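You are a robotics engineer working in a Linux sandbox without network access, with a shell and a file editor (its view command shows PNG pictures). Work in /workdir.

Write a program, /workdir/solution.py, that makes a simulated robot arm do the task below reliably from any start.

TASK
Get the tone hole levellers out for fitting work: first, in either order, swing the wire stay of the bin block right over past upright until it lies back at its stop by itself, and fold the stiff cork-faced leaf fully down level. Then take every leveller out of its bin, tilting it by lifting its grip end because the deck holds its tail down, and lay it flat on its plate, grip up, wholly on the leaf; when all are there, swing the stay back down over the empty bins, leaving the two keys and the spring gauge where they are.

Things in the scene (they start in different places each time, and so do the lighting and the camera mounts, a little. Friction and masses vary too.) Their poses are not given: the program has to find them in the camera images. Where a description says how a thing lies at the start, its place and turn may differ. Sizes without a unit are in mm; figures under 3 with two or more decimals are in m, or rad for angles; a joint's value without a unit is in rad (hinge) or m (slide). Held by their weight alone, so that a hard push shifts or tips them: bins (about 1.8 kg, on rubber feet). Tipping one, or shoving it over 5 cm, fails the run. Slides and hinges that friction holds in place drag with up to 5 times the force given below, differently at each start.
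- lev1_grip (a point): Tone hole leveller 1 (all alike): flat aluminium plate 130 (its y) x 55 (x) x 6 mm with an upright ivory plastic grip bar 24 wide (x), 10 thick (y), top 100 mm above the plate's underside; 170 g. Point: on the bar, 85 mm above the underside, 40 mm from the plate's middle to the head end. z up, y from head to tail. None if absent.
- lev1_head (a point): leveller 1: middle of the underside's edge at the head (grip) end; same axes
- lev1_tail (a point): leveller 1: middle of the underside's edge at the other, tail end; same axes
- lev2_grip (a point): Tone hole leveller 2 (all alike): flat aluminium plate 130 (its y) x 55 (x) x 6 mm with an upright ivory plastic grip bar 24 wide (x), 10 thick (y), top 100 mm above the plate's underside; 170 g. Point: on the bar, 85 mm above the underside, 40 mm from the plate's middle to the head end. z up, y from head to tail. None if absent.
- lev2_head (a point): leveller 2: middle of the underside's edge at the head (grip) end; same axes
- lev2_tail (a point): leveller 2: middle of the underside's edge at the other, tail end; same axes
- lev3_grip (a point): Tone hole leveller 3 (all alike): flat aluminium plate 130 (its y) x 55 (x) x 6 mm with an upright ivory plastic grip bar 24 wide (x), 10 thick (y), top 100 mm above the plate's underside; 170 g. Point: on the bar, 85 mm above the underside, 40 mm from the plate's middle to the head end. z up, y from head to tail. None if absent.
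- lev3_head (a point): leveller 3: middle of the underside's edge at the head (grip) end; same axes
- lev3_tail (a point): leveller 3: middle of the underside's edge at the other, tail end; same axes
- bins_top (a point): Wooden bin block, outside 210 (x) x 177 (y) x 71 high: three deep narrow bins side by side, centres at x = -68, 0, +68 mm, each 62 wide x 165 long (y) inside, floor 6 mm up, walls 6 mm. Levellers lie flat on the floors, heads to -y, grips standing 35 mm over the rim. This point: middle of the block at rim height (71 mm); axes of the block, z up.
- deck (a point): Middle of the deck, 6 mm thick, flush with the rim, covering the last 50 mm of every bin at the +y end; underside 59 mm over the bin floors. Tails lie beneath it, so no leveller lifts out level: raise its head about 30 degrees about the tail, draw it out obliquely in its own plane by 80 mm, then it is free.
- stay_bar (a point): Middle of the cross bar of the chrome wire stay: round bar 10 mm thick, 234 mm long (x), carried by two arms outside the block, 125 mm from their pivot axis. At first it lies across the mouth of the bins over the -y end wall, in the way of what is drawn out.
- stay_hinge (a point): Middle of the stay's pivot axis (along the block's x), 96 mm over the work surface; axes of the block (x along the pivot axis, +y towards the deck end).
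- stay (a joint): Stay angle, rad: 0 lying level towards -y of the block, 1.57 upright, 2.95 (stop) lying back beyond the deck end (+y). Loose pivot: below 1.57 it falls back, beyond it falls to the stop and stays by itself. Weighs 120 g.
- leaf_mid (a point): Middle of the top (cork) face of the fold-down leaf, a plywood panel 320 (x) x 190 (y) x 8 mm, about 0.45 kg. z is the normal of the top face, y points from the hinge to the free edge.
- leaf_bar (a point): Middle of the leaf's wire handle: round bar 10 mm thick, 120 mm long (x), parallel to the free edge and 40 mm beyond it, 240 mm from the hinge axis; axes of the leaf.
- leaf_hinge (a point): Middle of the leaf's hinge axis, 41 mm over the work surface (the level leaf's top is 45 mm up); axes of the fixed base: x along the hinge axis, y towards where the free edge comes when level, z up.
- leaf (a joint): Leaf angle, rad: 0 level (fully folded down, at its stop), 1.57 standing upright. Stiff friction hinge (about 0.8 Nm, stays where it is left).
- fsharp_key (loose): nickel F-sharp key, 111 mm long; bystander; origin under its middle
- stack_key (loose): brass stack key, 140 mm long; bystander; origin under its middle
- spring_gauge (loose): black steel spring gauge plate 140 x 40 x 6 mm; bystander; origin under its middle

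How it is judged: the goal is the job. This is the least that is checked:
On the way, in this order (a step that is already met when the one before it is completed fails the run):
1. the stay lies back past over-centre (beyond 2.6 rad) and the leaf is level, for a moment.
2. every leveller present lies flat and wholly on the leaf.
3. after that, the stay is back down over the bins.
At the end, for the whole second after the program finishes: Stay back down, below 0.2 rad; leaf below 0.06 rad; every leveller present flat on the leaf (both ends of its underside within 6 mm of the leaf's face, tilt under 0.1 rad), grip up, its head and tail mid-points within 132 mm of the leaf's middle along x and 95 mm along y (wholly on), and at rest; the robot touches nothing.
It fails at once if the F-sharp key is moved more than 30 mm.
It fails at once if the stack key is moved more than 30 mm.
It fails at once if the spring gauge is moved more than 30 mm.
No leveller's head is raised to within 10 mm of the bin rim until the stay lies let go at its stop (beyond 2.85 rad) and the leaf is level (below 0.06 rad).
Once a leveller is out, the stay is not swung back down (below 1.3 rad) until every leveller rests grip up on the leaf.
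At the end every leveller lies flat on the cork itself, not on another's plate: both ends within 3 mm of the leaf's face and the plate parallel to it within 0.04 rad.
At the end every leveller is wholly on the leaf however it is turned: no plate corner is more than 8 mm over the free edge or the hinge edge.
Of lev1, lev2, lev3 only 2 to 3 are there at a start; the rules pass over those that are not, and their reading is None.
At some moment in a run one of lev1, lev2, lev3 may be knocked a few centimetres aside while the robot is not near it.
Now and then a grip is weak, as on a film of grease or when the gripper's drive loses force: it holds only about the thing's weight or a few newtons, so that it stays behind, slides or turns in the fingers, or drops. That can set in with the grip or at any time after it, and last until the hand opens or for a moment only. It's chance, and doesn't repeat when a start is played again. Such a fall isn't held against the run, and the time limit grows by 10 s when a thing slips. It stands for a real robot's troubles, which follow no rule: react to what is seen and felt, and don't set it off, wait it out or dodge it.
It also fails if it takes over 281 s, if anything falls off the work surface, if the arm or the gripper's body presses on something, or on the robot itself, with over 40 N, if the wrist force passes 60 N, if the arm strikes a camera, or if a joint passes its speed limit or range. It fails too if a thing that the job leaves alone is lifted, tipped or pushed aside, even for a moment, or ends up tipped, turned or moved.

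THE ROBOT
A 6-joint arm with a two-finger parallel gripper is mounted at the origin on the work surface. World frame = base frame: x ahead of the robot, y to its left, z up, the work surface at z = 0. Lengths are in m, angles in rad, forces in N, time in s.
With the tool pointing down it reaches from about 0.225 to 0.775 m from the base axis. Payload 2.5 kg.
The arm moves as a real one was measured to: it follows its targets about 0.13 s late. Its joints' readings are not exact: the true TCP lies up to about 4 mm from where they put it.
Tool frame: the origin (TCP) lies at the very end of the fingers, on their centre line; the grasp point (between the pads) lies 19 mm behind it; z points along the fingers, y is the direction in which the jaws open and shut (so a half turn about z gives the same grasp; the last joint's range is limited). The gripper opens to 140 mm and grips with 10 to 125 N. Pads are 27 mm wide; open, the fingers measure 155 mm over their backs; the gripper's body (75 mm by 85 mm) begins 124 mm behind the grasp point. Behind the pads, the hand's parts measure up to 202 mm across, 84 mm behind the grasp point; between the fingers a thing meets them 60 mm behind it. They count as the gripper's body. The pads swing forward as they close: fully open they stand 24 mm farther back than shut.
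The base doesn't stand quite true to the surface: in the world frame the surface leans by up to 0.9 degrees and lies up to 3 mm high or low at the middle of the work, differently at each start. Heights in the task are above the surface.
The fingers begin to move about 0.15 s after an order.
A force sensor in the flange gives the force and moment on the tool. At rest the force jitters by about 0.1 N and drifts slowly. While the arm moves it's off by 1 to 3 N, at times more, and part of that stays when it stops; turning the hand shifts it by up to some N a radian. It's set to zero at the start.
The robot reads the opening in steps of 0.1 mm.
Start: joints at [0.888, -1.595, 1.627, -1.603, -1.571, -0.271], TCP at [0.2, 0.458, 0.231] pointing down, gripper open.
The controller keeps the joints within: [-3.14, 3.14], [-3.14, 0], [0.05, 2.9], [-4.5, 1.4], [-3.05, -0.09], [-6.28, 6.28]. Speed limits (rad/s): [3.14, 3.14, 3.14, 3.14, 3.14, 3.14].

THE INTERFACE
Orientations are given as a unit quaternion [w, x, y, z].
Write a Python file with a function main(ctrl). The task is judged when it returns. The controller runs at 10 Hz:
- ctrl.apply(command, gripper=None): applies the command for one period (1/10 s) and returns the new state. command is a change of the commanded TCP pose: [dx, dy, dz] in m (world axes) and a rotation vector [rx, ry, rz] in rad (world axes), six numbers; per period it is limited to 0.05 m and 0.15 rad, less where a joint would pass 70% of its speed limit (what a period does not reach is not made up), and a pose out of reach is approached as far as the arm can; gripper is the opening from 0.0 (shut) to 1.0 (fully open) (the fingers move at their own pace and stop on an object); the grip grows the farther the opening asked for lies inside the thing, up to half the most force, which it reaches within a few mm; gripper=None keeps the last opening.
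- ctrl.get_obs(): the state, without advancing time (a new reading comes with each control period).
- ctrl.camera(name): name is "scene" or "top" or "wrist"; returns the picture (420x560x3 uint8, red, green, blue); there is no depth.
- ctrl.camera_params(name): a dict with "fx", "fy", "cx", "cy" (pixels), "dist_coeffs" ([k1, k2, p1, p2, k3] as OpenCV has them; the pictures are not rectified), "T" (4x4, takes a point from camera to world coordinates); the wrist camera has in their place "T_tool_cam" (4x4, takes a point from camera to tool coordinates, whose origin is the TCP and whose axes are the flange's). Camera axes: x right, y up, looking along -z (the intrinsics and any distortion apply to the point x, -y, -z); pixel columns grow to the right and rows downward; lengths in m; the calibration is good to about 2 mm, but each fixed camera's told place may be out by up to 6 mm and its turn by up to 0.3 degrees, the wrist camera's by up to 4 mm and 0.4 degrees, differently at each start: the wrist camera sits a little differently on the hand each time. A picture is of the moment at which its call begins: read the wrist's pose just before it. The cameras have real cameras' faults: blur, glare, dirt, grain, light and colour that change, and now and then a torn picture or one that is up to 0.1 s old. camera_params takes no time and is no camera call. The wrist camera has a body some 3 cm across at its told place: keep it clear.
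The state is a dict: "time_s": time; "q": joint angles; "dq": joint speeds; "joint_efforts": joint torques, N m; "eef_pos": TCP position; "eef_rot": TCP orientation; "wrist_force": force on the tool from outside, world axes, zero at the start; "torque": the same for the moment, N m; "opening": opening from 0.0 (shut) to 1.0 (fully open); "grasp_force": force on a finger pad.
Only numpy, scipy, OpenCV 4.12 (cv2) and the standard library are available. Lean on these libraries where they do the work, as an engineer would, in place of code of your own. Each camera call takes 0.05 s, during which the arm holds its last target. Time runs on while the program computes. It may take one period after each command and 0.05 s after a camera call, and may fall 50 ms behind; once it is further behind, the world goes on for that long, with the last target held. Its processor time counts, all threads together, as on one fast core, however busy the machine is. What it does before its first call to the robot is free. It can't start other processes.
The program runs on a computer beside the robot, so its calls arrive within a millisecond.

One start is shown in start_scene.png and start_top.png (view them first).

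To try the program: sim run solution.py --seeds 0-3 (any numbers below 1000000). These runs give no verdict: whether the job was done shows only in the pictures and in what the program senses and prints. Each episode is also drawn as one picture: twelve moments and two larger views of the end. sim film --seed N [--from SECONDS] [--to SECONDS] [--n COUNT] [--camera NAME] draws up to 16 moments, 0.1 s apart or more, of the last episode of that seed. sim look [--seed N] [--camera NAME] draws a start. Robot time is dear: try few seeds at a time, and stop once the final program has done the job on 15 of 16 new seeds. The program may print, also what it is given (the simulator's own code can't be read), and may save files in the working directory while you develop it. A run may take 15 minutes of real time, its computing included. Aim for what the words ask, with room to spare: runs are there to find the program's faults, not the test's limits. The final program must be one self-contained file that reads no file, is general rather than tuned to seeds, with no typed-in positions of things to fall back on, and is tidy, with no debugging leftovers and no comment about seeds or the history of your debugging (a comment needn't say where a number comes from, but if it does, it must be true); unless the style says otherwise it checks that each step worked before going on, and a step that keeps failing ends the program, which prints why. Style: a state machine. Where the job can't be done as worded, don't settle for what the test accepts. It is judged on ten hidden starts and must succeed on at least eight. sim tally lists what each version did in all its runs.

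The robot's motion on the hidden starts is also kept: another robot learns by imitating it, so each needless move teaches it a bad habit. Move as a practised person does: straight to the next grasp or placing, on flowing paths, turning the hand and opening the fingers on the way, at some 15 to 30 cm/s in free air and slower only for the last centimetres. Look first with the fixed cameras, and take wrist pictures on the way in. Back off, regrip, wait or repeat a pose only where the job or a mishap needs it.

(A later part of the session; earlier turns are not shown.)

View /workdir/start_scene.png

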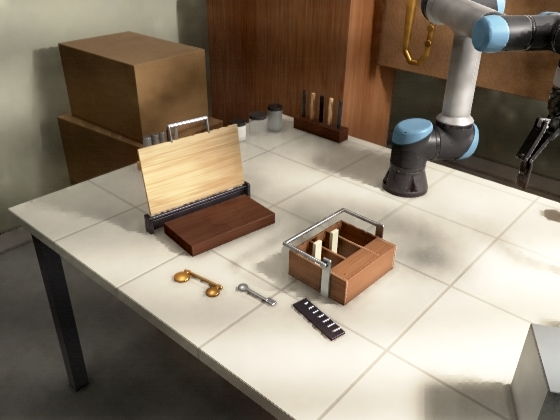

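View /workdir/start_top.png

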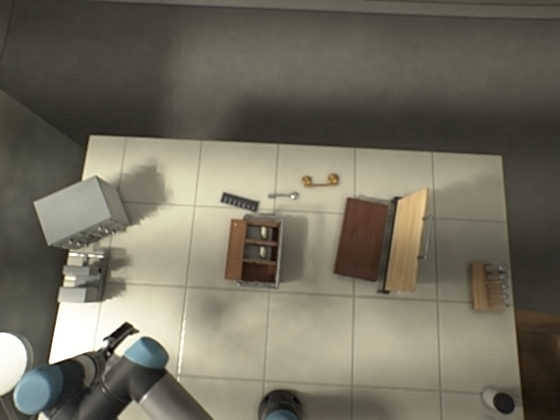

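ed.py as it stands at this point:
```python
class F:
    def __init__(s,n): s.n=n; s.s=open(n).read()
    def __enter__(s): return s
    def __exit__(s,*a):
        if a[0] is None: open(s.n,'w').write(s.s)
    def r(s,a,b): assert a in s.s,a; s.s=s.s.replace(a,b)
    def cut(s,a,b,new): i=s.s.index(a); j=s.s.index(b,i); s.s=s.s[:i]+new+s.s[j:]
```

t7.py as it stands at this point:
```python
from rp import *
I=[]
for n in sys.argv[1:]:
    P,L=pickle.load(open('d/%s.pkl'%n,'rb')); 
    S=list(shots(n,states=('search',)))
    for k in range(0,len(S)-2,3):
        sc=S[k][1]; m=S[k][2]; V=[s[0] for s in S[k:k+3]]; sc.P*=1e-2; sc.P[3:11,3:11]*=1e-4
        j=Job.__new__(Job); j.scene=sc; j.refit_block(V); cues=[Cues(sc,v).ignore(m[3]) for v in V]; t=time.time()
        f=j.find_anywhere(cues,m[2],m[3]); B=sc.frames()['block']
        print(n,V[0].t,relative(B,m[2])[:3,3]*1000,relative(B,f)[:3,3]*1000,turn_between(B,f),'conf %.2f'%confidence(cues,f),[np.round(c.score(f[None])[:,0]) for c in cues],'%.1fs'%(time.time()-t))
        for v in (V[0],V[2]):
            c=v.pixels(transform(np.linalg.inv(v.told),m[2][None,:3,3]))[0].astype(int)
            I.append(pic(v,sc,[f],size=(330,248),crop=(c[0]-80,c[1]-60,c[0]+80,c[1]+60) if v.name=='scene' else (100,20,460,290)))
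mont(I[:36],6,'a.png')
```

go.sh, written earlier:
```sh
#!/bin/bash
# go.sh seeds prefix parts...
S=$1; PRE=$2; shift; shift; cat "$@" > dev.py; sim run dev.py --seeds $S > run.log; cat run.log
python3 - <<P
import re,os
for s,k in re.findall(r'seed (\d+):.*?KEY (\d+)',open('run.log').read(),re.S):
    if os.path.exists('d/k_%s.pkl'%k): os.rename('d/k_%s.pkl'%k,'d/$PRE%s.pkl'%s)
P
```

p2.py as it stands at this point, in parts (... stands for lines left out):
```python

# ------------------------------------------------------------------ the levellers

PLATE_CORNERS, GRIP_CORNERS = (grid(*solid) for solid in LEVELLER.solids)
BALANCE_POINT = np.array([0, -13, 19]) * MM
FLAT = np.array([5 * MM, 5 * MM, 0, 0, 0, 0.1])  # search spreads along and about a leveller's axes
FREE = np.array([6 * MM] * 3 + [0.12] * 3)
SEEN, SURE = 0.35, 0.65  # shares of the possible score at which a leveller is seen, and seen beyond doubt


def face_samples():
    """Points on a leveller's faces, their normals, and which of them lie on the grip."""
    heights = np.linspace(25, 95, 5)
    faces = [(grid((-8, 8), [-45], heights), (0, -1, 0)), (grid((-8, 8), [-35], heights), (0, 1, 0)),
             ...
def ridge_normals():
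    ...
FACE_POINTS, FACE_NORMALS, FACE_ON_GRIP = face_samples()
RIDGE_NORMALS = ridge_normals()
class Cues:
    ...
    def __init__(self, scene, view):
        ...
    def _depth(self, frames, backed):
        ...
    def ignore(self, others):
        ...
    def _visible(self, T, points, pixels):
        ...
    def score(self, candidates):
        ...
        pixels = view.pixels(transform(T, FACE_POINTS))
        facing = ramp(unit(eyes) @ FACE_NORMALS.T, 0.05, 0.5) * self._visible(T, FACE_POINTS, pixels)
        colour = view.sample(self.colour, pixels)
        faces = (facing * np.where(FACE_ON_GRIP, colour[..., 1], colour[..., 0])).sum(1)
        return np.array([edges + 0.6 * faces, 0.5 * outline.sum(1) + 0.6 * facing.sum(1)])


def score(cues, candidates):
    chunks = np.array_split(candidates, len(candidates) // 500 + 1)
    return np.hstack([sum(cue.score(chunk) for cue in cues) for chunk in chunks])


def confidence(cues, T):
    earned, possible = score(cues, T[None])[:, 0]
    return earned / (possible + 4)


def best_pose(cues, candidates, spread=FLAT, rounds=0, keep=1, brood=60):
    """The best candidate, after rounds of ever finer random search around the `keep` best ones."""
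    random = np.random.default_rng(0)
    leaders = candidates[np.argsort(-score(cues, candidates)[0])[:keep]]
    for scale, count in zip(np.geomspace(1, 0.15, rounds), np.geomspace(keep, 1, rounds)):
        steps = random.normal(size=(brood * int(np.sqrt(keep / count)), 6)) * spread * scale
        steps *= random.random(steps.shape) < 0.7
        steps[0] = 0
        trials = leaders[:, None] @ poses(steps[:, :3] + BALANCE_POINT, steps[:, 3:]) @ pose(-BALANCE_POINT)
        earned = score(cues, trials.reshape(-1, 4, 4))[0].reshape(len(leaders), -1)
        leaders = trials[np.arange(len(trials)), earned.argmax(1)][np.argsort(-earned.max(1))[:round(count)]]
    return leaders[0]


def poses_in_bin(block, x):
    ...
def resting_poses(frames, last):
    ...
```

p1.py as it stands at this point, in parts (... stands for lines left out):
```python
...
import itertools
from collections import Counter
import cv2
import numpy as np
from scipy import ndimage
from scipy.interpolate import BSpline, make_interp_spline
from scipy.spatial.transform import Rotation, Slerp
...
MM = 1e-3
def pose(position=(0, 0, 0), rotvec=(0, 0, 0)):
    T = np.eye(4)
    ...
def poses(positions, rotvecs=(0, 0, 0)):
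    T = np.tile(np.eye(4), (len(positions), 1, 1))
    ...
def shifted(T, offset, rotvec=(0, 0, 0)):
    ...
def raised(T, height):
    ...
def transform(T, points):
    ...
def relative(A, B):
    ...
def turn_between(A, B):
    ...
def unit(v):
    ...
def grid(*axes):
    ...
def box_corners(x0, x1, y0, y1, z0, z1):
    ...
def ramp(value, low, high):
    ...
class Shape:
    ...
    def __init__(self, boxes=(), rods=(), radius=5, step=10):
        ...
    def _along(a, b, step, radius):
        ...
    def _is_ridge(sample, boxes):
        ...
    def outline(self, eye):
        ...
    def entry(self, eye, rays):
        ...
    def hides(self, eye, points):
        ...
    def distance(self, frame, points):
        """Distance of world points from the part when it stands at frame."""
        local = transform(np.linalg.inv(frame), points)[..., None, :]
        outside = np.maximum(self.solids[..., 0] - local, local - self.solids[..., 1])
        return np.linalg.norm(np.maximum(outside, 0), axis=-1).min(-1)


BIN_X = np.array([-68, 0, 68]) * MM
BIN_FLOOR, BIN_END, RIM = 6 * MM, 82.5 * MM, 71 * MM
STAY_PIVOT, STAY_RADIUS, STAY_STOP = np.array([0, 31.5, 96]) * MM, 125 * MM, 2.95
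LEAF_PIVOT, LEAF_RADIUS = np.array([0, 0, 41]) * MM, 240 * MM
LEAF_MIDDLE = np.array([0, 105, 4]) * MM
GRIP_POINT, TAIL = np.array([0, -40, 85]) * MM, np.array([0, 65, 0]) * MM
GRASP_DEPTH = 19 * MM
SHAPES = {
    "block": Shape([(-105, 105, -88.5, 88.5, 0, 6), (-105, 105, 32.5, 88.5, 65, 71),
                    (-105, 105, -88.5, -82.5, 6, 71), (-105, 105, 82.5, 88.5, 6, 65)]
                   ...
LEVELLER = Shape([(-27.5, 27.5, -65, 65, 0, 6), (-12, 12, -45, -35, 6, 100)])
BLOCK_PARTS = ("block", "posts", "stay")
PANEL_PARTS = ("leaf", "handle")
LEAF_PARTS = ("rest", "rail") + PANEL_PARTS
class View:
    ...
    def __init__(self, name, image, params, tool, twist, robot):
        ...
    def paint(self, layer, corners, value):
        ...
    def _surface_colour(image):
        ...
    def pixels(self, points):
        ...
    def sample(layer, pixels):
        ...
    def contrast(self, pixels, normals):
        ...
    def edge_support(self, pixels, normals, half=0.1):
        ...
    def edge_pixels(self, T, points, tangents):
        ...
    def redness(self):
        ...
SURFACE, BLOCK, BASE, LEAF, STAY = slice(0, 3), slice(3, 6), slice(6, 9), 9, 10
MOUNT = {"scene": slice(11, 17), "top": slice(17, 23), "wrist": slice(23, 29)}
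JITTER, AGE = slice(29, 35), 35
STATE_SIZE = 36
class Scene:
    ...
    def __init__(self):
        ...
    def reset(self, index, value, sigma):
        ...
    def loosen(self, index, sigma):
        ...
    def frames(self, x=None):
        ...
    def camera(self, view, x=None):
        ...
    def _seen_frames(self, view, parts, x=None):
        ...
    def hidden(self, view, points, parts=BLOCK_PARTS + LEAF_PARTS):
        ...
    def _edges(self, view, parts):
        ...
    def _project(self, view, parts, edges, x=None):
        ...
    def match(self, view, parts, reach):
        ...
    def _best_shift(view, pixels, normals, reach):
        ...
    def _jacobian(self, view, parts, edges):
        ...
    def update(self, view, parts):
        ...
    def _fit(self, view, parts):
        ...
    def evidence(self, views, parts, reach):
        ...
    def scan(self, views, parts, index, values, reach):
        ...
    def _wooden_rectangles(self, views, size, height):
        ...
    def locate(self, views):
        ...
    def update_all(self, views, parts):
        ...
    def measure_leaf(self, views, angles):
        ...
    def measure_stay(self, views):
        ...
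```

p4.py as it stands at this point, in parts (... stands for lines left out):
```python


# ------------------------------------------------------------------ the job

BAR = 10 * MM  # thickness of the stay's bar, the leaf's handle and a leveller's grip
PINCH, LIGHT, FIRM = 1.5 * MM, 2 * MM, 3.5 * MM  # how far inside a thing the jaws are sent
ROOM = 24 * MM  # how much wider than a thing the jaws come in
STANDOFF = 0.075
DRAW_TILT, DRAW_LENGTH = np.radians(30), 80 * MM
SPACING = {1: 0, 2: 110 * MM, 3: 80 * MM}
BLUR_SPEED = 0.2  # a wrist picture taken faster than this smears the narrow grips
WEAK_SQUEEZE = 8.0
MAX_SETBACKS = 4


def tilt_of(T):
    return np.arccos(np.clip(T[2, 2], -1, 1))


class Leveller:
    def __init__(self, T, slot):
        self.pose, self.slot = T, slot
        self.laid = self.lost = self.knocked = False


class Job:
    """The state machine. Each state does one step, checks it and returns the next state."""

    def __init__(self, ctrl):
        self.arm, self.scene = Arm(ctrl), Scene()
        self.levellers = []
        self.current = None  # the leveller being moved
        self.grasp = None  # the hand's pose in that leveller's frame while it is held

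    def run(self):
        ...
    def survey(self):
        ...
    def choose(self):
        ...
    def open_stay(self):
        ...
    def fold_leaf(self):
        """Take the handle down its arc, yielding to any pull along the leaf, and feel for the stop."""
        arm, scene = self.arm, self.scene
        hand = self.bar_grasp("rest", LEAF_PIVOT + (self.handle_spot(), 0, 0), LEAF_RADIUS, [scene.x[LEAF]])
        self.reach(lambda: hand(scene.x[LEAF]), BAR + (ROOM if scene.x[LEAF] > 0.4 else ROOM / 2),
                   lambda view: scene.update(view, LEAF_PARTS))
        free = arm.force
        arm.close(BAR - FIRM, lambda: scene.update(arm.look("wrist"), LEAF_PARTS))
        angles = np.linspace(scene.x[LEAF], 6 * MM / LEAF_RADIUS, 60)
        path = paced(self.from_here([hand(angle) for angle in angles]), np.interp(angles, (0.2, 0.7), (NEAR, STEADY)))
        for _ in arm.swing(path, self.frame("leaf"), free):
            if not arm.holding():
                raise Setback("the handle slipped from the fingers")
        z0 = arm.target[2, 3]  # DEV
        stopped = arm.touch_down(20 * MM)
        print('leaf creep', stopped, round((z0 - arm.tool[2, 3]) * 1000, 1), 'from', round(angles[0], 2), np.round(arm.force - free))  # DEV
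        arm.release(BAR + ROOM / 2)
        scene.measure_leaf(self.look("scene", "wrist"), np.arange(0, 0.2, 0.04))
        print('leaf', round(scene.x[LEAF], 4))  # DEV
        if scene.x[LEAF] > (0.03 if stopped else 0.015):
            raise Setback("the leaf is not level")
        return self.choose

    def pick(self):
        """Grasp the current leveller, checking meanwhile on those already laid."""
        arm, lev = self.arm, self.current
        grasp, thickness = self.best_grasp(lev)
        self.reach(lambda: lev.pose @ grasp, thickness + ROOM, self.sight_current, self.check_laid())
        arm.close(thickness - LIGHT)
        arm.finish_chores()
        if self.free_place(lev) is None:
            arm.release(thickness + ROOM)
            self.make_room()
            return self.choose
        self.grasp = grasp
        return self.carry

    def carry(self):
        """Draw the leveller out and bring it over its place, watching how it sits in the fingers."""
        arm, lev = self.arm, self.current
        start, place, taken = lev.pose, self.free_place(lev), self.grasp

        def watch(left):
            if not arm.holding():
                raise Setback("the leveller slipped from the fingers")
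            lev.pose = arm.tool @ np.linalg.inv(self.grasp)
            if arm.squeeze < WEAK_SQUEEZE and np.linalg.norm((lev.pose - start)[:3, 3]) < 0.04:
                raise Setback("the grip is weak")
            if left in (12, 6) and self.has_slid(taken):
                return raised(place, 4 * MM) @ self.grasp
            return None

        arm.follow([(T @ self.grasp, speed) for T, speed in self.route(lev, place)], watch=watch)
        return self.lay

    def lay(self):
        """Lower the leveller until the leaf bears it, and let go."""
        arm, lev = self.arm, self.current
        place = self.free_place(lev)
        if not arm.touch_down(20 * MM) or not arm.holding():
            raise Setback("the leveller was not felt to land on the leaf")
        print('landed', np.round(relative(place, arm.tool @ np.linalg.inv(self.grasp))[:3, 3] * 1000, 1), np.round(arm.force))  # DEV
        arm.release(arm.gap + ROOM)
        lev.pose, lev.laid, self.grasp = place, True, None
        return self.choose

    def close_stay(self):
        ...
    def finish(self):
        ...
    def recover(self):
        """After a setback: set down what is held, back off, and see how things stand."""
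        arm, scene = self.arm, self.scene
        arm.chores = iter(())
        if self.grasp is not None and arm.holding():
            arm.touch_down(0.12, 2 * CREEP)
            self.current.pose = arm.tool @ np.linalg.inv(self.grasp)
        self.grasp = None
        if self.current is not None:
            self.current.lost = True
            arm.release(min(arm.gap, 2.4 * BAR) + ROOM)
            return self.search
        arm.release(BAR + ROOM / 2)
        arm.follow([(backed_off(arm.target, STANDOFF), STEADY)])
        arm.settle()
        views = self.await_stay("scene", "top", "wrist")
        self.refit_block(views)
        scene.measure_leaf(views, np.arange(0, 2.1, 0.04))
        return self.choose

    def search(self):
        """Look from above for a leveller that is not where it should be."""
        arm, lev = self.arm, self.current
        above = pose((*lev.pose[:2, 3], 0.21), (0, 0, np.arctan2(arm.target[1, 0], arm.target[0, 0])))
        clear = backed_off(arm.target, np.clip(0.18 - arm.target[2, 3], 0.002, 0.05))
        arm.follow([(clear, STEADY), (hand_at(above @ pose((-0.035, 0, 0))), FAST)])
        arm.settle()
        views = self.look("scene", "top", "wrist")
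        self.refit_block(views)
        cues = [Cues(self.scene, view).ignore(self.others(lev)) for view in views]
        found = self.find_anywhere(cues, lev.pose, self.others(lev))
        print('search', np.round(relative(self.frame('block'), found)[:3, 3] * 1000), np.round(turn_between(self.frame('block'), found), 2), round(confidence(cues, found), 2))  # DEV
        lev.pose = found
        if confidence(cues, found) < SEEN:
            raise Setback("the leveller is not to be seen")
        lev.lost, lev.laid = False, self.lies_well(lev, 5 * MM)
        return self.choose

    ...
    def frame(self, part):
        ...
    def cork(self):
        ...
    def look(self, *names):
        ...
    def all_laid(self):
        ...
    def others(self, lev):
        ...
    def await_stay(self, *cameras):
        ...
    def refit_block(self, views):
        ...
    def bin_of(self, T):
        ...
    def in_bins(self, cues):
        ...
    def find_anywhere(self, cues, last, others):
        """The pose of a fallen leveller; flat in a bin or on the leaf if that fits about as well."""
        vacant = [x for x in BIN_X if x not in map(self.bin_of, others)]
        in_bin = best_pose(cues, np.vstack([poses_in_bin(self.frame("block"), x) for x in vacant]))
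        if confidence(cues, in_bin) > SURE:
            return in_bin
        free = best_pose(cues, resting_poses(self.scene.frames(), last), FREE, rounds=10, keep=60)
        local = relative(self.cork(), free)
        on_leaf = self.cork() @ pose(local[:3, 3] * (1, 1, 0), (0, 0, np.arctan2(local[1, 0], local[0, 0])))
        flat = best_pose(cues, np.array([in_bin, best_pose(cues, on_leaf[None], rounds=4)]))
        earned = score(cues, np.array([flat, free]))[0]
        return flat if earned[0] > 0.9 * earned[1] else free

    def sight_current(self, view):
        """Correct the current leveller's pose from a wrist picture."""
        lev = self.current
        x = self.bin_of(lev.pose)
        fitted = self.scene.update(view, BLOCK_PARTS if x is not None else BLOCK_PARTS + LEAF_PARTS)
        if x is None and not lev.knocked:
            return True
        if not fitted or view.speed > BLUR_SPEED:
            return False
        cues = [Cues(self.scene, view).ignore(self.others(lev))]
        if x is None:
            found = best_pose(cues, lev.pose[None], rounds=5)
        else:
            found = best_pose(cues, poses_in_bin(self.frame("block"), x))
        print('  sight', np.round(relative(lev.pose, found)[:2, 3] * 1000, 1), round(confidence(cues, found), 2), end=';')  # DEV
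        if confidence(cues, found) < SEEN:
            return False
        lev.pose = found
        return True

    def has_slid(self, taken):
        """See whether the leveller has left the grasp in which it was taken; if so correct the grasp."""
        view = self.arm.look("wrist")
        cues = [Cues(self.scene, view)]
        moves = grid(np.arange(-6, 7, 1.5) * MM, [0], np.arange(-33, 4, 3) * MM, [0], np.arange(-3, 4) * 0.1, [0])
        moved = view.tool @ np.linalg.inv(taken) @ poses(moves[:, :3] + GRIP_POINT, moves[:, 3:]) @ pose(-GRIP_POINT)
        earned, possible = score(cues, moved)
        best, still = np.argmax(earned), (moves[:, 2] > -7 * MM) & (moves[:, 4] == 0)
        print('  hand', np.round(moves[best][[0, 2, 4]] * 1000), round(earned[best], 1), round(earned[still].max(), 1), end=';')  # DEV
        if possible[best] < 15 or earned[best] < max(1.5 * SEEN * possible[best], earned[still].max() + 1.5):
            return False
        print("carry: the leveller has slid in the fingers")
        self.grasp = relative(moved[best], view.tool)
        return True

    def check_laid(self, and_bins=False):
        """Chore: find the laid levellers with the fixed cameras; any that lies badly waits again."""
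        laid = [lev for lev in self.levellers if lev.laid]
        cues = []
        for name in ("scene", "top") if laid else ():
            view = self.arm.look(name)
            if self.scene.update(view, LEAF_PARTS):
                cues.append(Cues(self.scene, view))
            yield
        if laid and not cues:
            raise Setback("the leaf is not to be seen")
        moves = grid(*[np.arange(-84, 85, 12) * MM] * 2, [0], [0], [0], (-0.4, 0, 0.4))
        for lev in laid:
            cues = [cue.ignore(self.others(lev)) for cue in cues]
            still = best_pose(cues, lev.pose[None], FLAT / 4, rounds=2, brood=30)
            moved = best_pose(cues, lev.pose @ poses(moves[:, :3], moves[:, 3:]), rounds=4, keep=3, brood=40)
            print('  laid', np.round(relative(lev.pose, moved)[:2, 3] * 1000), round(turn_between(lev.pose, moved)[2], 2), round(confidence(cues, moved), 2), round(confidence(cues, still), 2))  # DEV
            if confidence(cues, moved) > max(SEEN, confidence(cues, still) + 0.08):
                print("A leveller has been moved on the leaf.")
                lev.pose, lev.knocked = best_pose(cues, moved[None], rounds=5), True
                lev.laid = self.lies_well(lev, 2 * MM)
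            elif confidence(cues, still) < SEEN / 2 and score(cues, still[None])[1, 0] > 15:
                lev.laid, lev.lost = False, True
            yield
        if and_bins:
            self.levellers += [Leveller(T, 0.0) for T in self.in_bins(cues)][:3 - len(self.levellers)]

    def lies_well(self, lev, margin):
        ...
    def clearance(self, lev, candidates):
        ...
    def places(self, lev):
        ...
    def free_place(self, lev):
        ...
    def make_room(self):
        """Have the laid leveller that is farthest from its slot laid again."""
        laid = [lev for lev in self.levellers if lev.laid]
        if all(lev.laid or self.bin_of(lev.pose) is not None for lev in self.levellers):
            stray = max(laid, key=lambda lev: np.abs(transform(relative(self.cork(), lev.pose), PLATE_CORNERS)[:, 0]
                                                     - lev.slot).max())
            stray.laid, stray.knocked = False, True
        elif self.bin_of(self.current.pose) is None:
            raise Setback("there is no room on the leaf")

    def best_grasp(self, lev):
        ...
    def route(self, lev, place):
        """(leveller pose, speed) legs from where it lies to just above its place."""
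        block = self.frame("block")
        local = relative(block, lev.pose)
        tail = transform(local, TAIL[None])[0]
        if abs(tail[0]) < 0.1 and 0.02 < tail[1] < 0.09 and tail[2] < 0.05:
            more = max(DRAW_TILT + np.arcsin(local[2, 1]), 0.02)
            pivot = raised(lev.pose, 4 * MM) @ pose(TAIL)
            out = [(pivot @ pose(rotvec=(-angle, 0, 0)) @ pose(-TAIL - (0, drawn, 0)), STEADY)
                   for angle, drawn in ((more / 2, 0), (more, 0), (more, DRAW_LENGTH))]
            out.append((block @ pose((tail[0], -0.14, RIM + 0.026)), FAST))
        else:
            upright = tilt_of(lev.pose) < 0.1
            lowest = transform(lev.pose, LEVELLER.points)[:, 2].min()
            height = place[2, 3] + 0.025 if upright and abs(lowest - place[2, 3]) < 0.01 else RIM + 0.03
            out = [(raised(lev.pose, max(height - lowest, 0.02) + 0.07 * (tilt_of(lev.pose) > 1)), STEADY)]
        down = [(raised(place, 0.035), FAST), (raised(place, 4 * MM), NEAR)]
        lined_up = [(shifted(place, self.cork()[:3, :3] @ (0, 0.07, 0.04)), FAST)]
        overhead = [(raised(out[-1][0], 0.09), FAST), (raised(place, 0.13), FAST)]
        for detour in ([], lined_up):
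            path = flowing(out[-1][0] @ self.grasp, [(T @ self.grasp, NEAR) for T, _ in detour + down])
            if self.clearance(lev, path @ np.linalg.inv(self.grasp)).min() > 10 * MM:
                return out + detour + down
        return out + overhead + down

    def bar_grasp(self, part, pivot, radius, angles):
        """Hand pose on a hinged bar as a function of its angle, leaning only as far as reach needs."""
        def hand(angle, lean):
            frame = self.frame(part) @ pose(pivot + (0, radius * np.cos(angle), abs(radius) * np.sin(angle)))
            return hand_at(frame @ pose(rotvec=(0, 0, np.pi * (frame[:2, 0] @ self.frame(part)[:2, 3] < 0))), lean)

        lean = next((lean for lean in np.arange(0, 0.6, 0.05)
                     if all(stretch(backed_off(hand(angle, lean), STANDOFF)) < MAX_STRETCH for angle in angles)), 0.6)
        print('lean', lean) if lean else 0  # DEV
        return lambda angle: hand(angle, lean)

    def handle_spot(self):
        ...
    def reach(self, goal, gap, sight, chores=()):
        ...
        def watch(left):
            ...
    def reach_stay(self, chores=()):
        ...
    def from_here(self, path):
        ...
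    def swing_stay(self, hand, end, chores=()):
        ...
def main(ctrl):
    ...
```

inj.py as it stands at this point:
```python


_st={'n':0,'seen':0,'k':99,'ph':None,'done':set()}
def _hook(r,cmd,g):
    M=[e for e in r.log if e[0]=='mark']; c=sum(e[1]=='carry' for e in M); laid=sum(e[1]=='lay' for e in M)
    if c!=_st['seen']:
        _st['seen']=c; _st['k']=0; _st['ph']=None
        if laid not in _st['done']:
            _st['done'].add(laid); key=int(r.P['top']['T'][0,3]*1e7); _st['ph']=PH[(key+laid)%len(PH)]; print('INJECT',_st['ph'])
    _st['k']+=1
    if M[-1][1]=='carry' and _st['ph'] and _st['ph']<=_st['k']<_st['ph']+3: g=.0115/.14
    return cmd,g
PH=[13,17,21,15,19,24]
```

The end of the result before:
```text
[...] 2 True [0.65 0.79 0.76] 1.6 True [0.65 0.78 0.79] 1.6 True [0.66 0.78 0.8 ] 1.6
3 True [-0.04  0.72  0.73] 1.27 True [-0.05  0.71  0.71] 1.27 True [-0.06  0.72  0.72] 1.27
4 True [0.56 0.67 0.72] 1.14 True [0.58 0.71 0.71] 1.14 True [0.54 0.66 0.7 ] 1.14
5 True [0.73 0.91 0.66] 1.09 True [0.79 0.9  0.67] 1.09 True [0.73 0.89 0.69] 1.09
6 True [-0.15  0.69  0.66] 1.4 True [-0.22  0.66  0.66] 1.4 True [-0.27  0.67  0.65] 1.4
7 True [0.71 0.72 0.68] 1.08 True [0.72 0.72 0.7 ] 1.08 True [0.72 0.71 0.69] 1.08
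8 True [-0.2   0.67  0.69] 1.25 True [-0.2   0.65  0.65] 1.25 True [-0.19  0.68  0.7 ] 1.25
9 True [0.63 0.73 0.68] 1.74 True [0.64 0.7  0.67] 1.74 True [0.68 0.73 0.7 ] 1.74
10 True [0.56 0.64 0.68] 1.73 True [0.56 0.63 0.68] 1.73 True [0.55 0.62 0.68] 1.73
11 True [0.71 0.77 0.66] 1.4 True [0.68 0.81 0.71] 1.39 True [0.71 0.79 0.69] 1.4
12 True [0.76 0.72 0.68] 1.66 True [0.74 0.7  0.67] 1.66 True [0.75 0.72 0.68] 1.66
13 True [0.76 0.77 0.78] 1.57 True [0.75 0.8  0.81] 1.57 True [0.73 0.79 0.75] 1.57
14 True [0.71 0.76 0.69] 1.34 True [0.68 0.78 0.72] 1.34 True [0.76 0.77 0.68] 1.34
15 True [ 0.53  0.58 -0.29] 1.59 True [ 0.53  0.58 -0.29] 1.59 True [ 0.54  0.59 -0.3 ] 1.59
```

```bash
cd /workdir; python3 - <<'E'
from ed import F
with F('p2.py') as f:
    f.r("def score(cues, candidates):",'''class Solidity:
    """A cue against poses that pass through the fixtures or the surface."""

    def __init__(self, frames):
        self.frames = frames

    def score(self, candidates):
        points = transform(candidates, LEVELLER.points[::2]) + (0, 0, 3 * MM)
        inside = transform(np.linalg.inv(self.frames["surface"]), points)[..., 2] < 0
        for part in ("block", "leaf", "rest"):
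            inside |= SHAPES[part].distance(self.frames[part], points) == 0
        return np.array([-4 * np.sqrt(inside.sum(1)), np.zeros(len(points))])


def score(cues, candidates):''')
    f.r("def best_pose(",'''def shortlist(cues, candidates, count):
    return candidates[np.argsort(-score(cues, candidates)[0])[:count]]


def best_pose(''')
    f.r("leaders = candidates[np.argsort(-score(cues, candidates)[0])[:keep]]","leaders = shortlist(cues, candidates, keep)")
    f.r("SEEN, SURE = 0.35, 0.65","SEEN, SURE = 0.33, 0.62")
with F('p1.py') as f:
    f.cut("        local = transform(np.linalg.inv(frame), points)[..., None, :]","\n\nBIN_X",'''        local = np.moveaxis(transform(np.linalg.inv(frame), points), -1, 0).astype(np.float32, order="C")
        squares = [sum((v - np.clip(v, *span)) ** 2 for v, span in zip(local, solid.tolist())) for solid in self.solids]
        return np.sqrt(np.min(squares, 0))
''')
with F('p4.py') as f:
    f.cut("class Leveller","\n\nclass Job",'''class Leveller:
    """What is known of one leveller."""

    def __init__(self, T, slot):
        self.pose = T
        self.slot = slot  # where along the leaf it belongs
        self.laid = self.lost = False
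        self.search_centres = None  # where to look next while it is being searched for
''')
    f.r('''        above = pose((*lev.pose[:2, 3], 0.21),''','''        if lev.search_centres is None:
            around = ((0, 0, 0), (0, -0.07, 0), (-0.07, 0, 0), (0, 0.07, 0), (0.07, 0, 0))
            lev.search_centres = itertools.cycle([shifted(lev.pose, offset) for offset in around])
        centre = next(lev.search_centres)
        above = pose((*centre[:2, 3], 0.21),''')
    f.r("self.find_anywhere(cues, lev.pose,","self.find_anywhere(cues, centre,")
    f.r('''        lev.pose = found
        if confidence(cues, found) < SEEN:
            raise Setback("the leveller is not to be seen")
''','''        if confidence(cues, found) < SEEN:
            raise Setback("the leveller is not to be seen")
        lev.pose = found
''')
    f.r("        self.grasp = grasp\n","        self.grasp, lev.search_centres = grasp, None\n")
    f.r("        free = best_pose(cues, resting_poses(self.scene.frames(), last), FREE, rounds=10, keep=60)\n",'''        frames = self.scene.frames()
        likely = shortlist(cues, resting_poses(frames, last), 500)
        free = best_pose(cues + [Solidity(frames)], likely, FREE, rounds=10, keep=50)
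''')
    f.cut("        if x is None and not lev.knocked","        print('  sight'",'''        if view.speed > BLUR_SPEED or x is not None and not fitted:
            return False
        cues = [Cues(self.scene, view).ignore(self.others(lev))]
        if x is None:
            found = best_pose(cues, poses(grid(*[np.arange(-14, 15, 2) * MM] * 2, [0])) @ lev.pose)
            if tilt_of(found) < 0.2:
                found = best_pose(cues, found[None], FLAT / 2, rounds=4)
        else:
            found = best_pose(cues, poses_in_bin(self.frame("block"), x))
''')
    f.r("lev.pose, lev.knocked = best_pose(cues, moved[None], rounds=5), True","lev.pose = best_pose(cues, moved[None], rounds=5)")
    f.r("stray.laid, stray.knocked = False, True","stray.laid = False")
    f.cut("        start, place, taken =","        return self.lay",'''        start, taken, self.place = lev.pose, self.grasp, self.free_place(lev)

        def watch(left):
            if not arm.holding():
                raise Setback("the leveller slipped from the fingers")
            lev.pose = arm.tool @ np.linalg.inv(self.grasp)
            if arm.squeeze < WEAK_SQUEEZE and np.linalg.norm((lev.pose - start)[:3, 3]) < 0.04:
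                raise Setback("the grip is weak")
            if left == 17:
                arm.chores = self.check_laid()
            if left == 12:
                self.place = self.free_place(lev)
                if self.place is None:
                    raise Setback("there is no room left on the leaf")
            if left in (12, 7):
                self.check_grasp(taken)
            return raised(self.place, HOVER) @ self.grasp

        arm.follow([(T @ self.grasp, speed) for T, speed in self.route(lev, self.place)], watch=watch)
''')
    f.r("        place = self.free_place(lev)\n        if not arm.touch_down","        place = self.place  # DEV\n        if not arm.touch_down")
    f.r("self.grasp = place, True, None","self.grasp = self.place, True, None")
    f.r("while it is held\n","while it is held\n        self.place = None  # where it is to be laid\n")
    f.r("def has_slid(","def check_grasp(")
    f.cut("        if possible[best] < 15","    def check_laid",'''        if possible[best] > 15 and earned[best] > max(1.4 * SEEN * possible[best], earned[still].max() + 1.5):
            print("carry: the leveller has slid in the fingers")
            self.grasp = relative(moved[best], view.tool)

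''')
    f.r("(raised(place, 4 * MM), NEAR)]","(raised(place, HOVER), NEAR)]")
    f.r("STANDOFF = 0.075","STANDOFF, HOVER = 75 * MM, 4 * MM")
with F('inj.py') as f: f.r("PH=[13,17,21,15,19,24]","PH=[14,17,21,16,19,23]"); f.r("+3: g=.0115","+3: g=.014")
E
./go.sh 7,13,10,6 i p1.py p2.py p3.py p4.py rec.py inj.py | sed -E 's/ +(sight|hand) [^;]*;//g' | grep -v '^ *laid \[ \?-\?[0-4]\. \+-\?[0-4]\.\]';python3 t7.py i7 i13 i10 i6 | sed 's/array//g'
```

View /workdir/a.png

```text
seed 7: ran (92.52 s, 25.27 s of it while the program computed)
  peaks (forces smoothed over 0.04 s; joint_speed as a share of its limit): {'wrist_N': 51.61, 'joint_speed': 0.37}
  printed:
    KEY 3574890
    bins [0.72 0.72 0.7 ]
    leaf creep True 12.3 from 1.07 [ 1.  6. 16.]
    leaf -0.0037
INJECT 14
carry: the leveller has slid in the fingers
carry: the leveller has slid in the fingers
    landed [0. 0. 1.] [-1. -1.  6.]
    INJECT 17
    carry: the leveller slipped from the fingers
       t 26.5667
    search [   1. -172.   -2.] [0.02 0.   0.04] 0.59
pick: the wrist camera does not find the thing to grasp
       t 33.4833
    search [ -48. -187.    2.] [-0.02 -0.01 -0.04] 0.6
carry: the hand met an obstacle
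       t 41.8083
    search [ -47. -190.    1.] [-0.   -0.01 -0.15] 0.61
  laid [-97. -56.] 0.51 0.4 -0.53
    A leveller has been moved on the leaf.
carry: the hand met an obstacle
       t 53.4917
    search [ -47. -188.    1.] [ 0.02  0.02 -0.36] 0.61
pick: the wrist camera does not find the thing to grasp
       t 63.475
    search [-230. -522.   13.] [ 0.23 -0.01 -0.24] 0.44
pick: the wrist camera does not find the thing to grasp
       t 69.3583
    search [-234. -543.   -0.] [-0.02  0.01 -0.33] 0.58
landed [0.2 0.2 0.4] [-1. -1.  8.]
    INJECT 21
      laid [2. 7.] -0.03 0.75 0.7
    carry: the leveller slipped from the fingers
       t 82.9583
    search [ -47. -194.   -1.] [ 0.02 -0.01 -0.34] 0.65
carry: the hand met an obstacle
       t 91.2167
    Giving up: carry keeps failing (the hand met an obstacle).
seed 13: ran (76.58 s, 12.33 s of it while the program computed)
  peaks (forces smoothed over 0.04 s; joint_speed as a share of its limit): {'wrist_N': 19.78, 'joint_speed': 0.42}
  printed:
    KEY 4160659
    bins [0.72 0.77 0.77]
    leaf creep True 8.2 from 1.57 [-8. -1. 14.]
    leaf -0.001
INJECT 17
carry: the leveller slipped from the fingers
       t 19.575
    search [ -75. -162.   -2.] [-0.01 -0.01  0.01] 0.47
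landed [ 0.2 -0.2 -0.8] [-2.  4. 14.]
    INJECT 21
carry: the leveller slipped from the fingers
       t 35.5417
    search [  31. -176.   44.] [-0.   -0.    0.06] 0.72
landed [ 0.1 -0.1 -1.8] [-1.  2. 10.]
    INJECT 16
carry: the leveller slipped from the fingers
       t 49.9917
    search [  51. -100.   55.] [ 0.9  -0.24  0.19] 0.76
  laid [22. 89.] 0.01 0.57 -0.05
    A leveller has been moved on the leaf.
landed [ 0.1 -0.2 -8.4] [3. 1. 5.]
      laid [6. 1.] 0.01 0.77 0.68
    A leveller has been moved on the leaf.
    INJECT 19
landed [-0.1  0.  -0.7] [0. 3. 5.]
    bins [-0.18 -0.34 -0.34]
    Done: 3 levellers lie on the leaf and the stay is down.
seed 10: ran (70.26 s, 11.36 s of it while the program computed)
  peaks (forces smoothed over 0.04 s; joint_speed as a share of its limit): {'wrist_N': 20.74, 'joint_speed': 0.48}
  printed:
    KEY 4206285
    bins [0.56 0.64 0.68]
    leaf creep True 1.2 from 1.73 [-4. -5. 18.]
    leaf 0.0034
INJECT 16
    carry: the leveller slipped from the fingers
       t 19.3083
    search [ -72. -161.   -1.] [-0.02  0.02  0.03] 0.43
landed [0.2 0.  0.4] [0. 3. 8.]
    INJECT 19
carry: the leveller slipped from the fingers
       t 35.3333
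    search [  19. -164.   -2.] [ 0.01 -0.    0.12] 0.48
landed [-0.1 -0.  -1.4] [-1.  2.  5.]
    INJECT 23
carry: the leveller slipped from the fingers
       t 52.1
    search [ 136. -231.   45.] [ 0.   -0.    0.17] 0.58
landed [ 0.1 -0.1 -0.2] [-2.  3.  8.]
    bins [-0.24 -0.26 -0.27]
    Done: 3 levellers lie on the leaf and the stay is down.
seed 6: ran (73.86 s, 28.06 s of it while the program computed)
  peaks (forces smoothed over 0.04 s; joint_speed as a share of its limit): {'wrist_N': 59.68, 'joint_speed': 0.52}
  printed:
    KEY 4214335
    bins [-0.19  0.66  0.67]
    leaf creep True 3.8 from 1.4 [-8. -2. 24.]
    leaf -0.0076
INJECT 17
carry: the leveller slipped from the fingers
       t 18.1
    search [   8. -121.   52.] [ 0.53  0.03 -0.34] 0.6
carry: the hand met an obstacle
       t 25.875
    search [  11. -115.   57.] [ 0.64  0.04 -0.33] 0.66
carry: the hand met an obstacle
       t 34.75
    search: the hand met an obstacle
       t 35.85
    search [ -41. -138.   72.] [0.21 0.11 0.29] 0.37
pick: the wrist camera does not find the thing to grasp
       t 42.3917
    search [   2. -132.   85.] [ 0.42 -0.01 -0.36] 0.46
pick: the wrist camera does not find the thing to grasp
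       t 49.7667
    search [ -16. -117.   86.] [ 0.57 -0.1   0.08] 0.47
pick: the wrist camera does not find the thing to grasp
       t 57.6917
    search [ -34. -125.   69.] [0.19 0.18 0.26] 0.5
pick: the jaws shut on nothing
       t 65.5667
    search [ -44. -134.   73.] [0.29 0.22 0.01] 0.41
pick: the wrist camera does not find the thing to grasp
       t 72.5583
    Giving up: pick keeps failing (the wrist camera does not find the thing to grasp).
seed 6 drawn, picture: /workdir/pics/film_38_6.png
seed 7 drawn, picture: /workdir/pics/film_38_7.png
seed 10 drawn, picture: /workdir/pics/film_38_10.png
seed 13 drawn, picture: /workdir/pics/film_38_13.png
4 run
i7 27.9667 [  -2.334 -136.826   93.283] [   0.602 -171.851   -0.837] [0.005 0.006 0.032] conf 0.60 [([21., 35.]), ([1., 4.]), ([28., 41.])] 3.4s
i7 34.8833 [   0.782 -171.68    -1.622] [ -48.693 -187.66    -1.559] [-0.019 -0.006 -0.071] conf 0.61 [([22., 36.]), ([0., 0.]), ([23., 34.])] 3.3s
i7 46.8083 [ -51.854 -202.767   42.045] [ -47.002 -189.472    0.993] [ 0.004 -0.018 -0.154] conf 0.60 [([24., 40.]), ([0., 0.]), ([20., 31.])] 2.9s
i7 57.8917 [ -50.86  -203.598   51.687] [ -46.961 -188.188    0.667] [ 0.024  0.023 -0.356] conf 0.60 [([24., 40.]), ([0., 0.]), ([21., 31.])] 3.1s
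i7 64.675 [-294.408 -373.509   44.487] [-226.678 -522.05    14.178] [ 0.246 -0.019 -0.277] conf 0.43 [([21., 43.]), ([15., 45.]), ([24., 46.])] 2.4s
i7 71.1583 [-229.416 -522.063   12.344] [-233.741 -542.263   -0.629] [-0.013  0.016 -0.331] conf 0.58 [([26., 44.]), ([22., 42.]), ([28., 42.])] 2.4s
i7 84.3583 [ -46.187 -186.66    63.273] [ -45.914 -192.647    0.656] [ 0.033 -0.001 -0.346] conf 0.64 [([27., 41.]), ([0., 0.]), ([19., 27.])] 3.2s
i13 20.975 [ -65.834 -140.657   94.018] [ -74.955 -154.04     3.293] [ 0.082 -0.012 -0.01 ] conf 0.47 [([15., 37.]), ([-0.,  1.]), ([24., 41.])] 3.0s
i13 37.0417 [  52.066 -209.394   88.766] [  31.219 -176.605   43.987] [-0.004 -0.001  0.063] conf 0.73 [([22., 34.]), ([6., 7.]), ([28., 32.])] 2.7s
i13 51.3917 [  66.663 -118.392   90.92 ] [  49.935 -100.707   50.411] [ 0.825 -0.259  0.226] conf 0.77 [([18., 23.]), ([0., 0.]), ([34., 42.])] 3.1s
i10 20.7083 [ -68.534 -118.87    90.673] [ -71.999 -160.957    2.189] [-0.022  0.012  0.029] conf 0.43 [([16., 38.]), ([12., 29.]), ([21., 40.])] 2.9s
i10 36.8333 [  21.667 -174.307   94.141] [  19.013 -164.476   -1.591] [0.004 0.008 0.114] conf 0.49 [([17., 38.]), ([0., 0.]), ([23., 39.])] 2.9s
i10 53.6 [ 159.821 -262.282   86.823] [ 135.997 -230.581   44.717] [ 0.    -0.002  0.196] conf 0.58 [([15., 21.]), ([1., 6.]), ([22., 35.])] 2.6s
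i6 19.4 [  -4.529 -131.193   92.019] [   8.203 -120.378   53.988] [ 0.538  0.026 -0.337] conf 0.60 [([19., 31.]), ([-0.,  0.]), ([25., 38.])] 3.3s
i6 27.775 [   7.903 -124.31    59.101] [  10.38  -114.568   53.69 ] [ 0.601  0.056 -0.324] conf 0.67 [([21., 29.]), ([9., 9.]), ([24., 39.])] 3.2s
i6 37.45 [   2.33  -124.812  119.608] [ -32.883 -130.921   77.698] [0.283 0.047 0.255] conf 0.37 [([19., 42.]), ([-0.,  3.]), ([11., 31.])] 3.2s
i6 43.7917 [ -40.989 -138.026   72.385] [   0.689 -131.649   85.626] [ 0.42  -0.021 -0.346] conf 0.45 [([11., 39.]), ([24., 40.]), ([22., 43.])] 3.6s
i6 51.3667 [   1.39  -131.434   84.643] [ -12.832 -115.861   85.322] [ 0.554 -0.102  0.042] conf 0.48 [([19., 38.]), ([23., 34.]), ([15., 42.])] 3.6s
i6 59.2917 [ -15.169 -117.171   85.525] [ -64.807 -149.057   70.006] [ 0.478 -0.494  1.043] conf 0.61 [([25., 32.]), ([0., 0.]), ([ 4., 11.])] 4.0s
i6 67.0667 [ -33.844 -125.017   69.024] [ -51.374 -133.063   65.252] [0.273 0.    0.924] conf 0.41 [([22., 43.]), ([0., 0.]), ([ 9., 28.])] 3.7s
```

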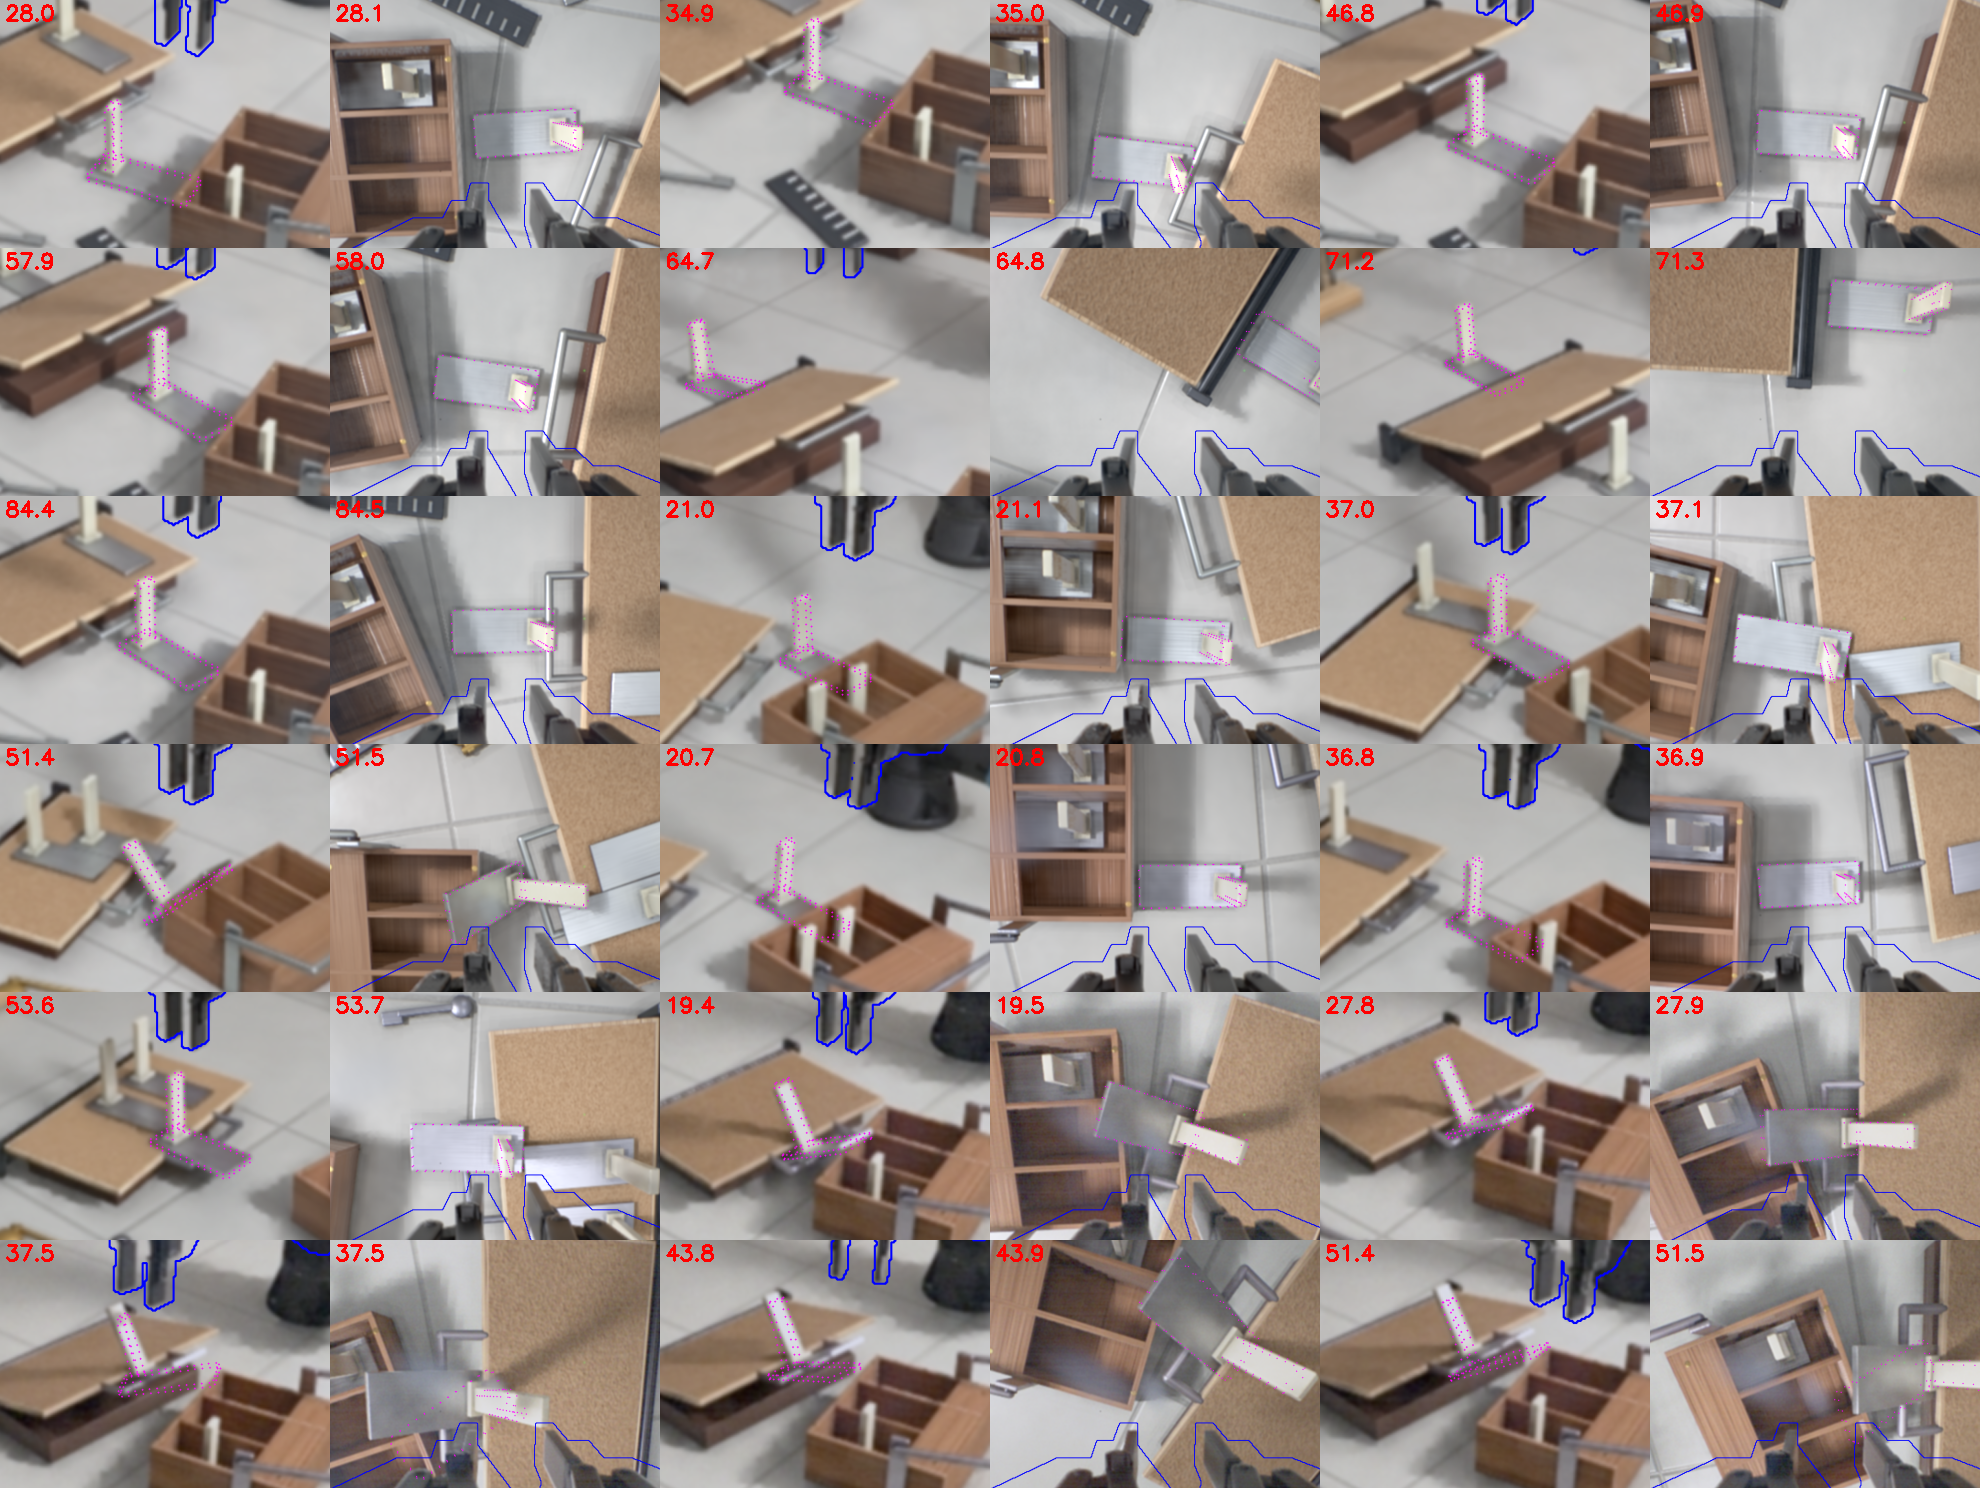

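```bash
cd /workdir; cat > pk.py <<'E'
import pickle,sys,numpy as np
for n in sys.argv[1:]:
    P,L=pickle.load(open('d/%s.pkl'%n,'rb')); R=[]
    for e in L:
        if e[0]=='mark': R.append([e[1],0,0])
        if e[0]=='obs':
            f=np.linalg.norm(e[1]['wrist_force'])
            if f>R[-1][1]: R[-1][1:]=f,e[1]['time_s']
    print(n,' '.join('%s %.0fN@%.1f'%tuple(r) for r in R if r[1]>12))
E
python3 pk.py i7 i6 i10 i13; python3 - <<'E'
from ed import F
with F('p4.py') as f:
    f.cut("            upright = tilt_of(lev.pose) < 0.1","        down = [",'''            lowest = transform(lev.pose, LEVELLER.points)[:, 2].min()
            on_leaf = tilt_of(lev.pose) < 0.1 and abs(lowest - place[2, 3]) < 0.01
            lift = 0.025 if on_leaf else max(RIM + 0.03 - lowest, 0.02) + 0.07 * (tilt_of(lev.pose) > 1)
            freed = self.slide_free(lev, lift)
            out = [(freed, NEAR / 2)] * (freed is not lev.pose) + [(raised(freed, lift), NEAR)]
''')
    f.r("    def bar_grasp(",'''    def slide_free(self, lev, lift):
        """Where to slide a leveller so that nothing, such as the leaf or its handle, is over it."""
        frames = self.scene.frames()
        obstacles = [(SHAPES[part], frames[part]) for part in ("block",) + PANEL_PARTS]
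        obstacles += [(LEVELLER, T) for T in self.others(lev)]
        points = transform(lev.pose, np.vstack([LEVELLER.points, PLATE_CORNERS]))

        def crowding(start, end, margin):
            swept = points + np.linspace(start, end, 16)[:, None]
            return ramp(np.min([shape.distance(T, swept).min(1) for shape, T in obstacles], 0), margin, 0).sum()

        def cost(slide):
            length = np.linalg.norm(slide)
            return (crowding(slide + (0, 0, 0.01), slide + (0, 0, lift), 6 * MM)
                    + length * (10 + 10 * crowding((0, 0, 2 * MM), slide, 3 * MM)))

        if cost(np.zeros(3)) < 0.3:
            return lev.pose
        slides = grid(np.arange(-60, 61, 20), np.arange(-45, 46, 15), (5, 20)) * MM @ lev.pose[:3, :3].T
        return shifted(lev.pose, min(np.vstack([np.zeros(3), slides[slides[:, 2] > 0]]), key=cost))

    def bar_grasp(''')
    f.r("* (freed is not lev.pose)","* (not np.allclose(freed, lev.pose))")
    f.r('''        self.refit_block(views)
        cues = [Cues''','''        self.refit_block(views)
        self.scene.measure_leaf(views, np.arange(0, 0.5, 0.04))
        cues = [Cues''')
    f.r("6 * MM / LEAF_RADIUS","7 * MM / LEAF_RADIUS")
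E
./go.sh 7,6 i p1.py p2.py p3.py p4.py rec.py inj.py | sed -E 's/ +(sight|hand) [^;]*;//g' | grep -v '^ *laid \[ \?-\?[0-4]\. \+-\?[0-4]\.\]'; python3 pk.py i7 i6
```

```text
i7 fold_leaf 20N@14.0 carry 49N@41.8 recover 35N@45.3 carry 50N@53.5 recover 26N@56.4 carry 52N@91.2
i6 fold_leaf 28N@13.5 pick 17N@25.6 recover 23N@26.1 carry 21N@34.8 search 57N@35.9 recover 19N@36.0 search 16N@36.5
i10 fold_leaf 19N@14.2
i13 open_stay 12N@4.8 fold_leaf 17N@14.6 lay 15N@29.5
seed 7: ran (69.4 s, 12.45 s of it while the program computed)
  peaks (forces smoothed over 0.04 s; joint_speed as a share of its limit): {'wrist_N': 17.5, 'joint_speed': 0.37}
  printed:
    KEY 3574890
    bins [0.72 0.72 0.7 ]
    leaf creep True 13.3 from 1.07 [ 5.  5. 12.]
    leaf -0.0035
INJECT 14
carry: the leveller has slid in the fingers
    landed [ 0.2 -0.1  1.3] [-2. -0. 10.]
    INJECT 17
    carry: the leveller slipped from the fingers
       t 26.6583
    search [   0. -168.   -0.] [ 0.02 -0.01  0.01] 0.61
pick: the wrist camera does not find the thing to grasp
       t 33.4083
    search [ -49. -185.    1.] [-0.01 -0.02 -0.08] 0.61
landed [-0.1  0.1  2.7] [-1. -2.  6.]
    INJECT 21
carry: the leveller has slid in the fingers
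    carry: the leveller slipped from the fingers
       t 50.5167
    search [  45. -201.    0.] [-0.03  0.04 -0.07] 0.61
  laid [-40.  23.] -0.04 0.28 0.25
      laid [3. 5.] -0.02 0.67 0.57
    A leveller has been moved on the leaf.
landed [ 0.3 -0.2  4.3] [-1. -4. 13.]
    A leveller has been moved on the leaf.
    bins [-0.34 -0.33 -0.37]
    Done: 3 levellers lie on the leaf and the stay is down.
seed 6: ran (56.18 s, 8.13 s of it while the program computed)
  peaks (forces smoothed over 0.04 s; joint_speed as a share of its limit): {'wrist_N': 47.06, 'joint_speed': 0.36}
  printed:
    KEY 4214335
    bins [-0.19  0.66  0.67]
    leaf creep True 3.6 from 1.4 [-6. -3. 13.]
    leaf -0.0038
INJECT 17
carry: the leveller slipped from the fingers
       t 17.7583
    search [   8. -122.   56.] [ 0.58  0.02 -0.35] 0.63
landed [ 0.4 -0.1  6.9] [-8.  4. 46.]
  laid [-1. 61.] 0.14 0.62 -0.29
    A leveller has been moved on the leaf.
    INJECT 21
carry: the leveller slipped from the fingers
       t 34.0417
    search [  40. -198.   45.] [-0.   0.  -0.2] 0.73
landed [ 0.1 -0.  -1.2] [ 0. -2. 11.]
    INJECT 16
landed [-0.1  0.1 -0.7] [ 2. -3.  4.]
    bins [-0.1  -0.21 -0.31]
    Done: 2 levellers lie on the leaf and the stay is down.
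seed 6 drawn, picture: /workdir/pics/film_40_6.png
seed 7 drawn, picture: /workdir/pics/film_40_7.png
2 run
i7 fold_leaf 15N@14.1 lay 14N@21.0 lay 14N@60.3
i6 open_stay 14N@3.9 fold_leaf 20N@13.2 pick 16N@25.5 carry 14N@25.6 lay 47N@28.2 lay 15N@43.0
```

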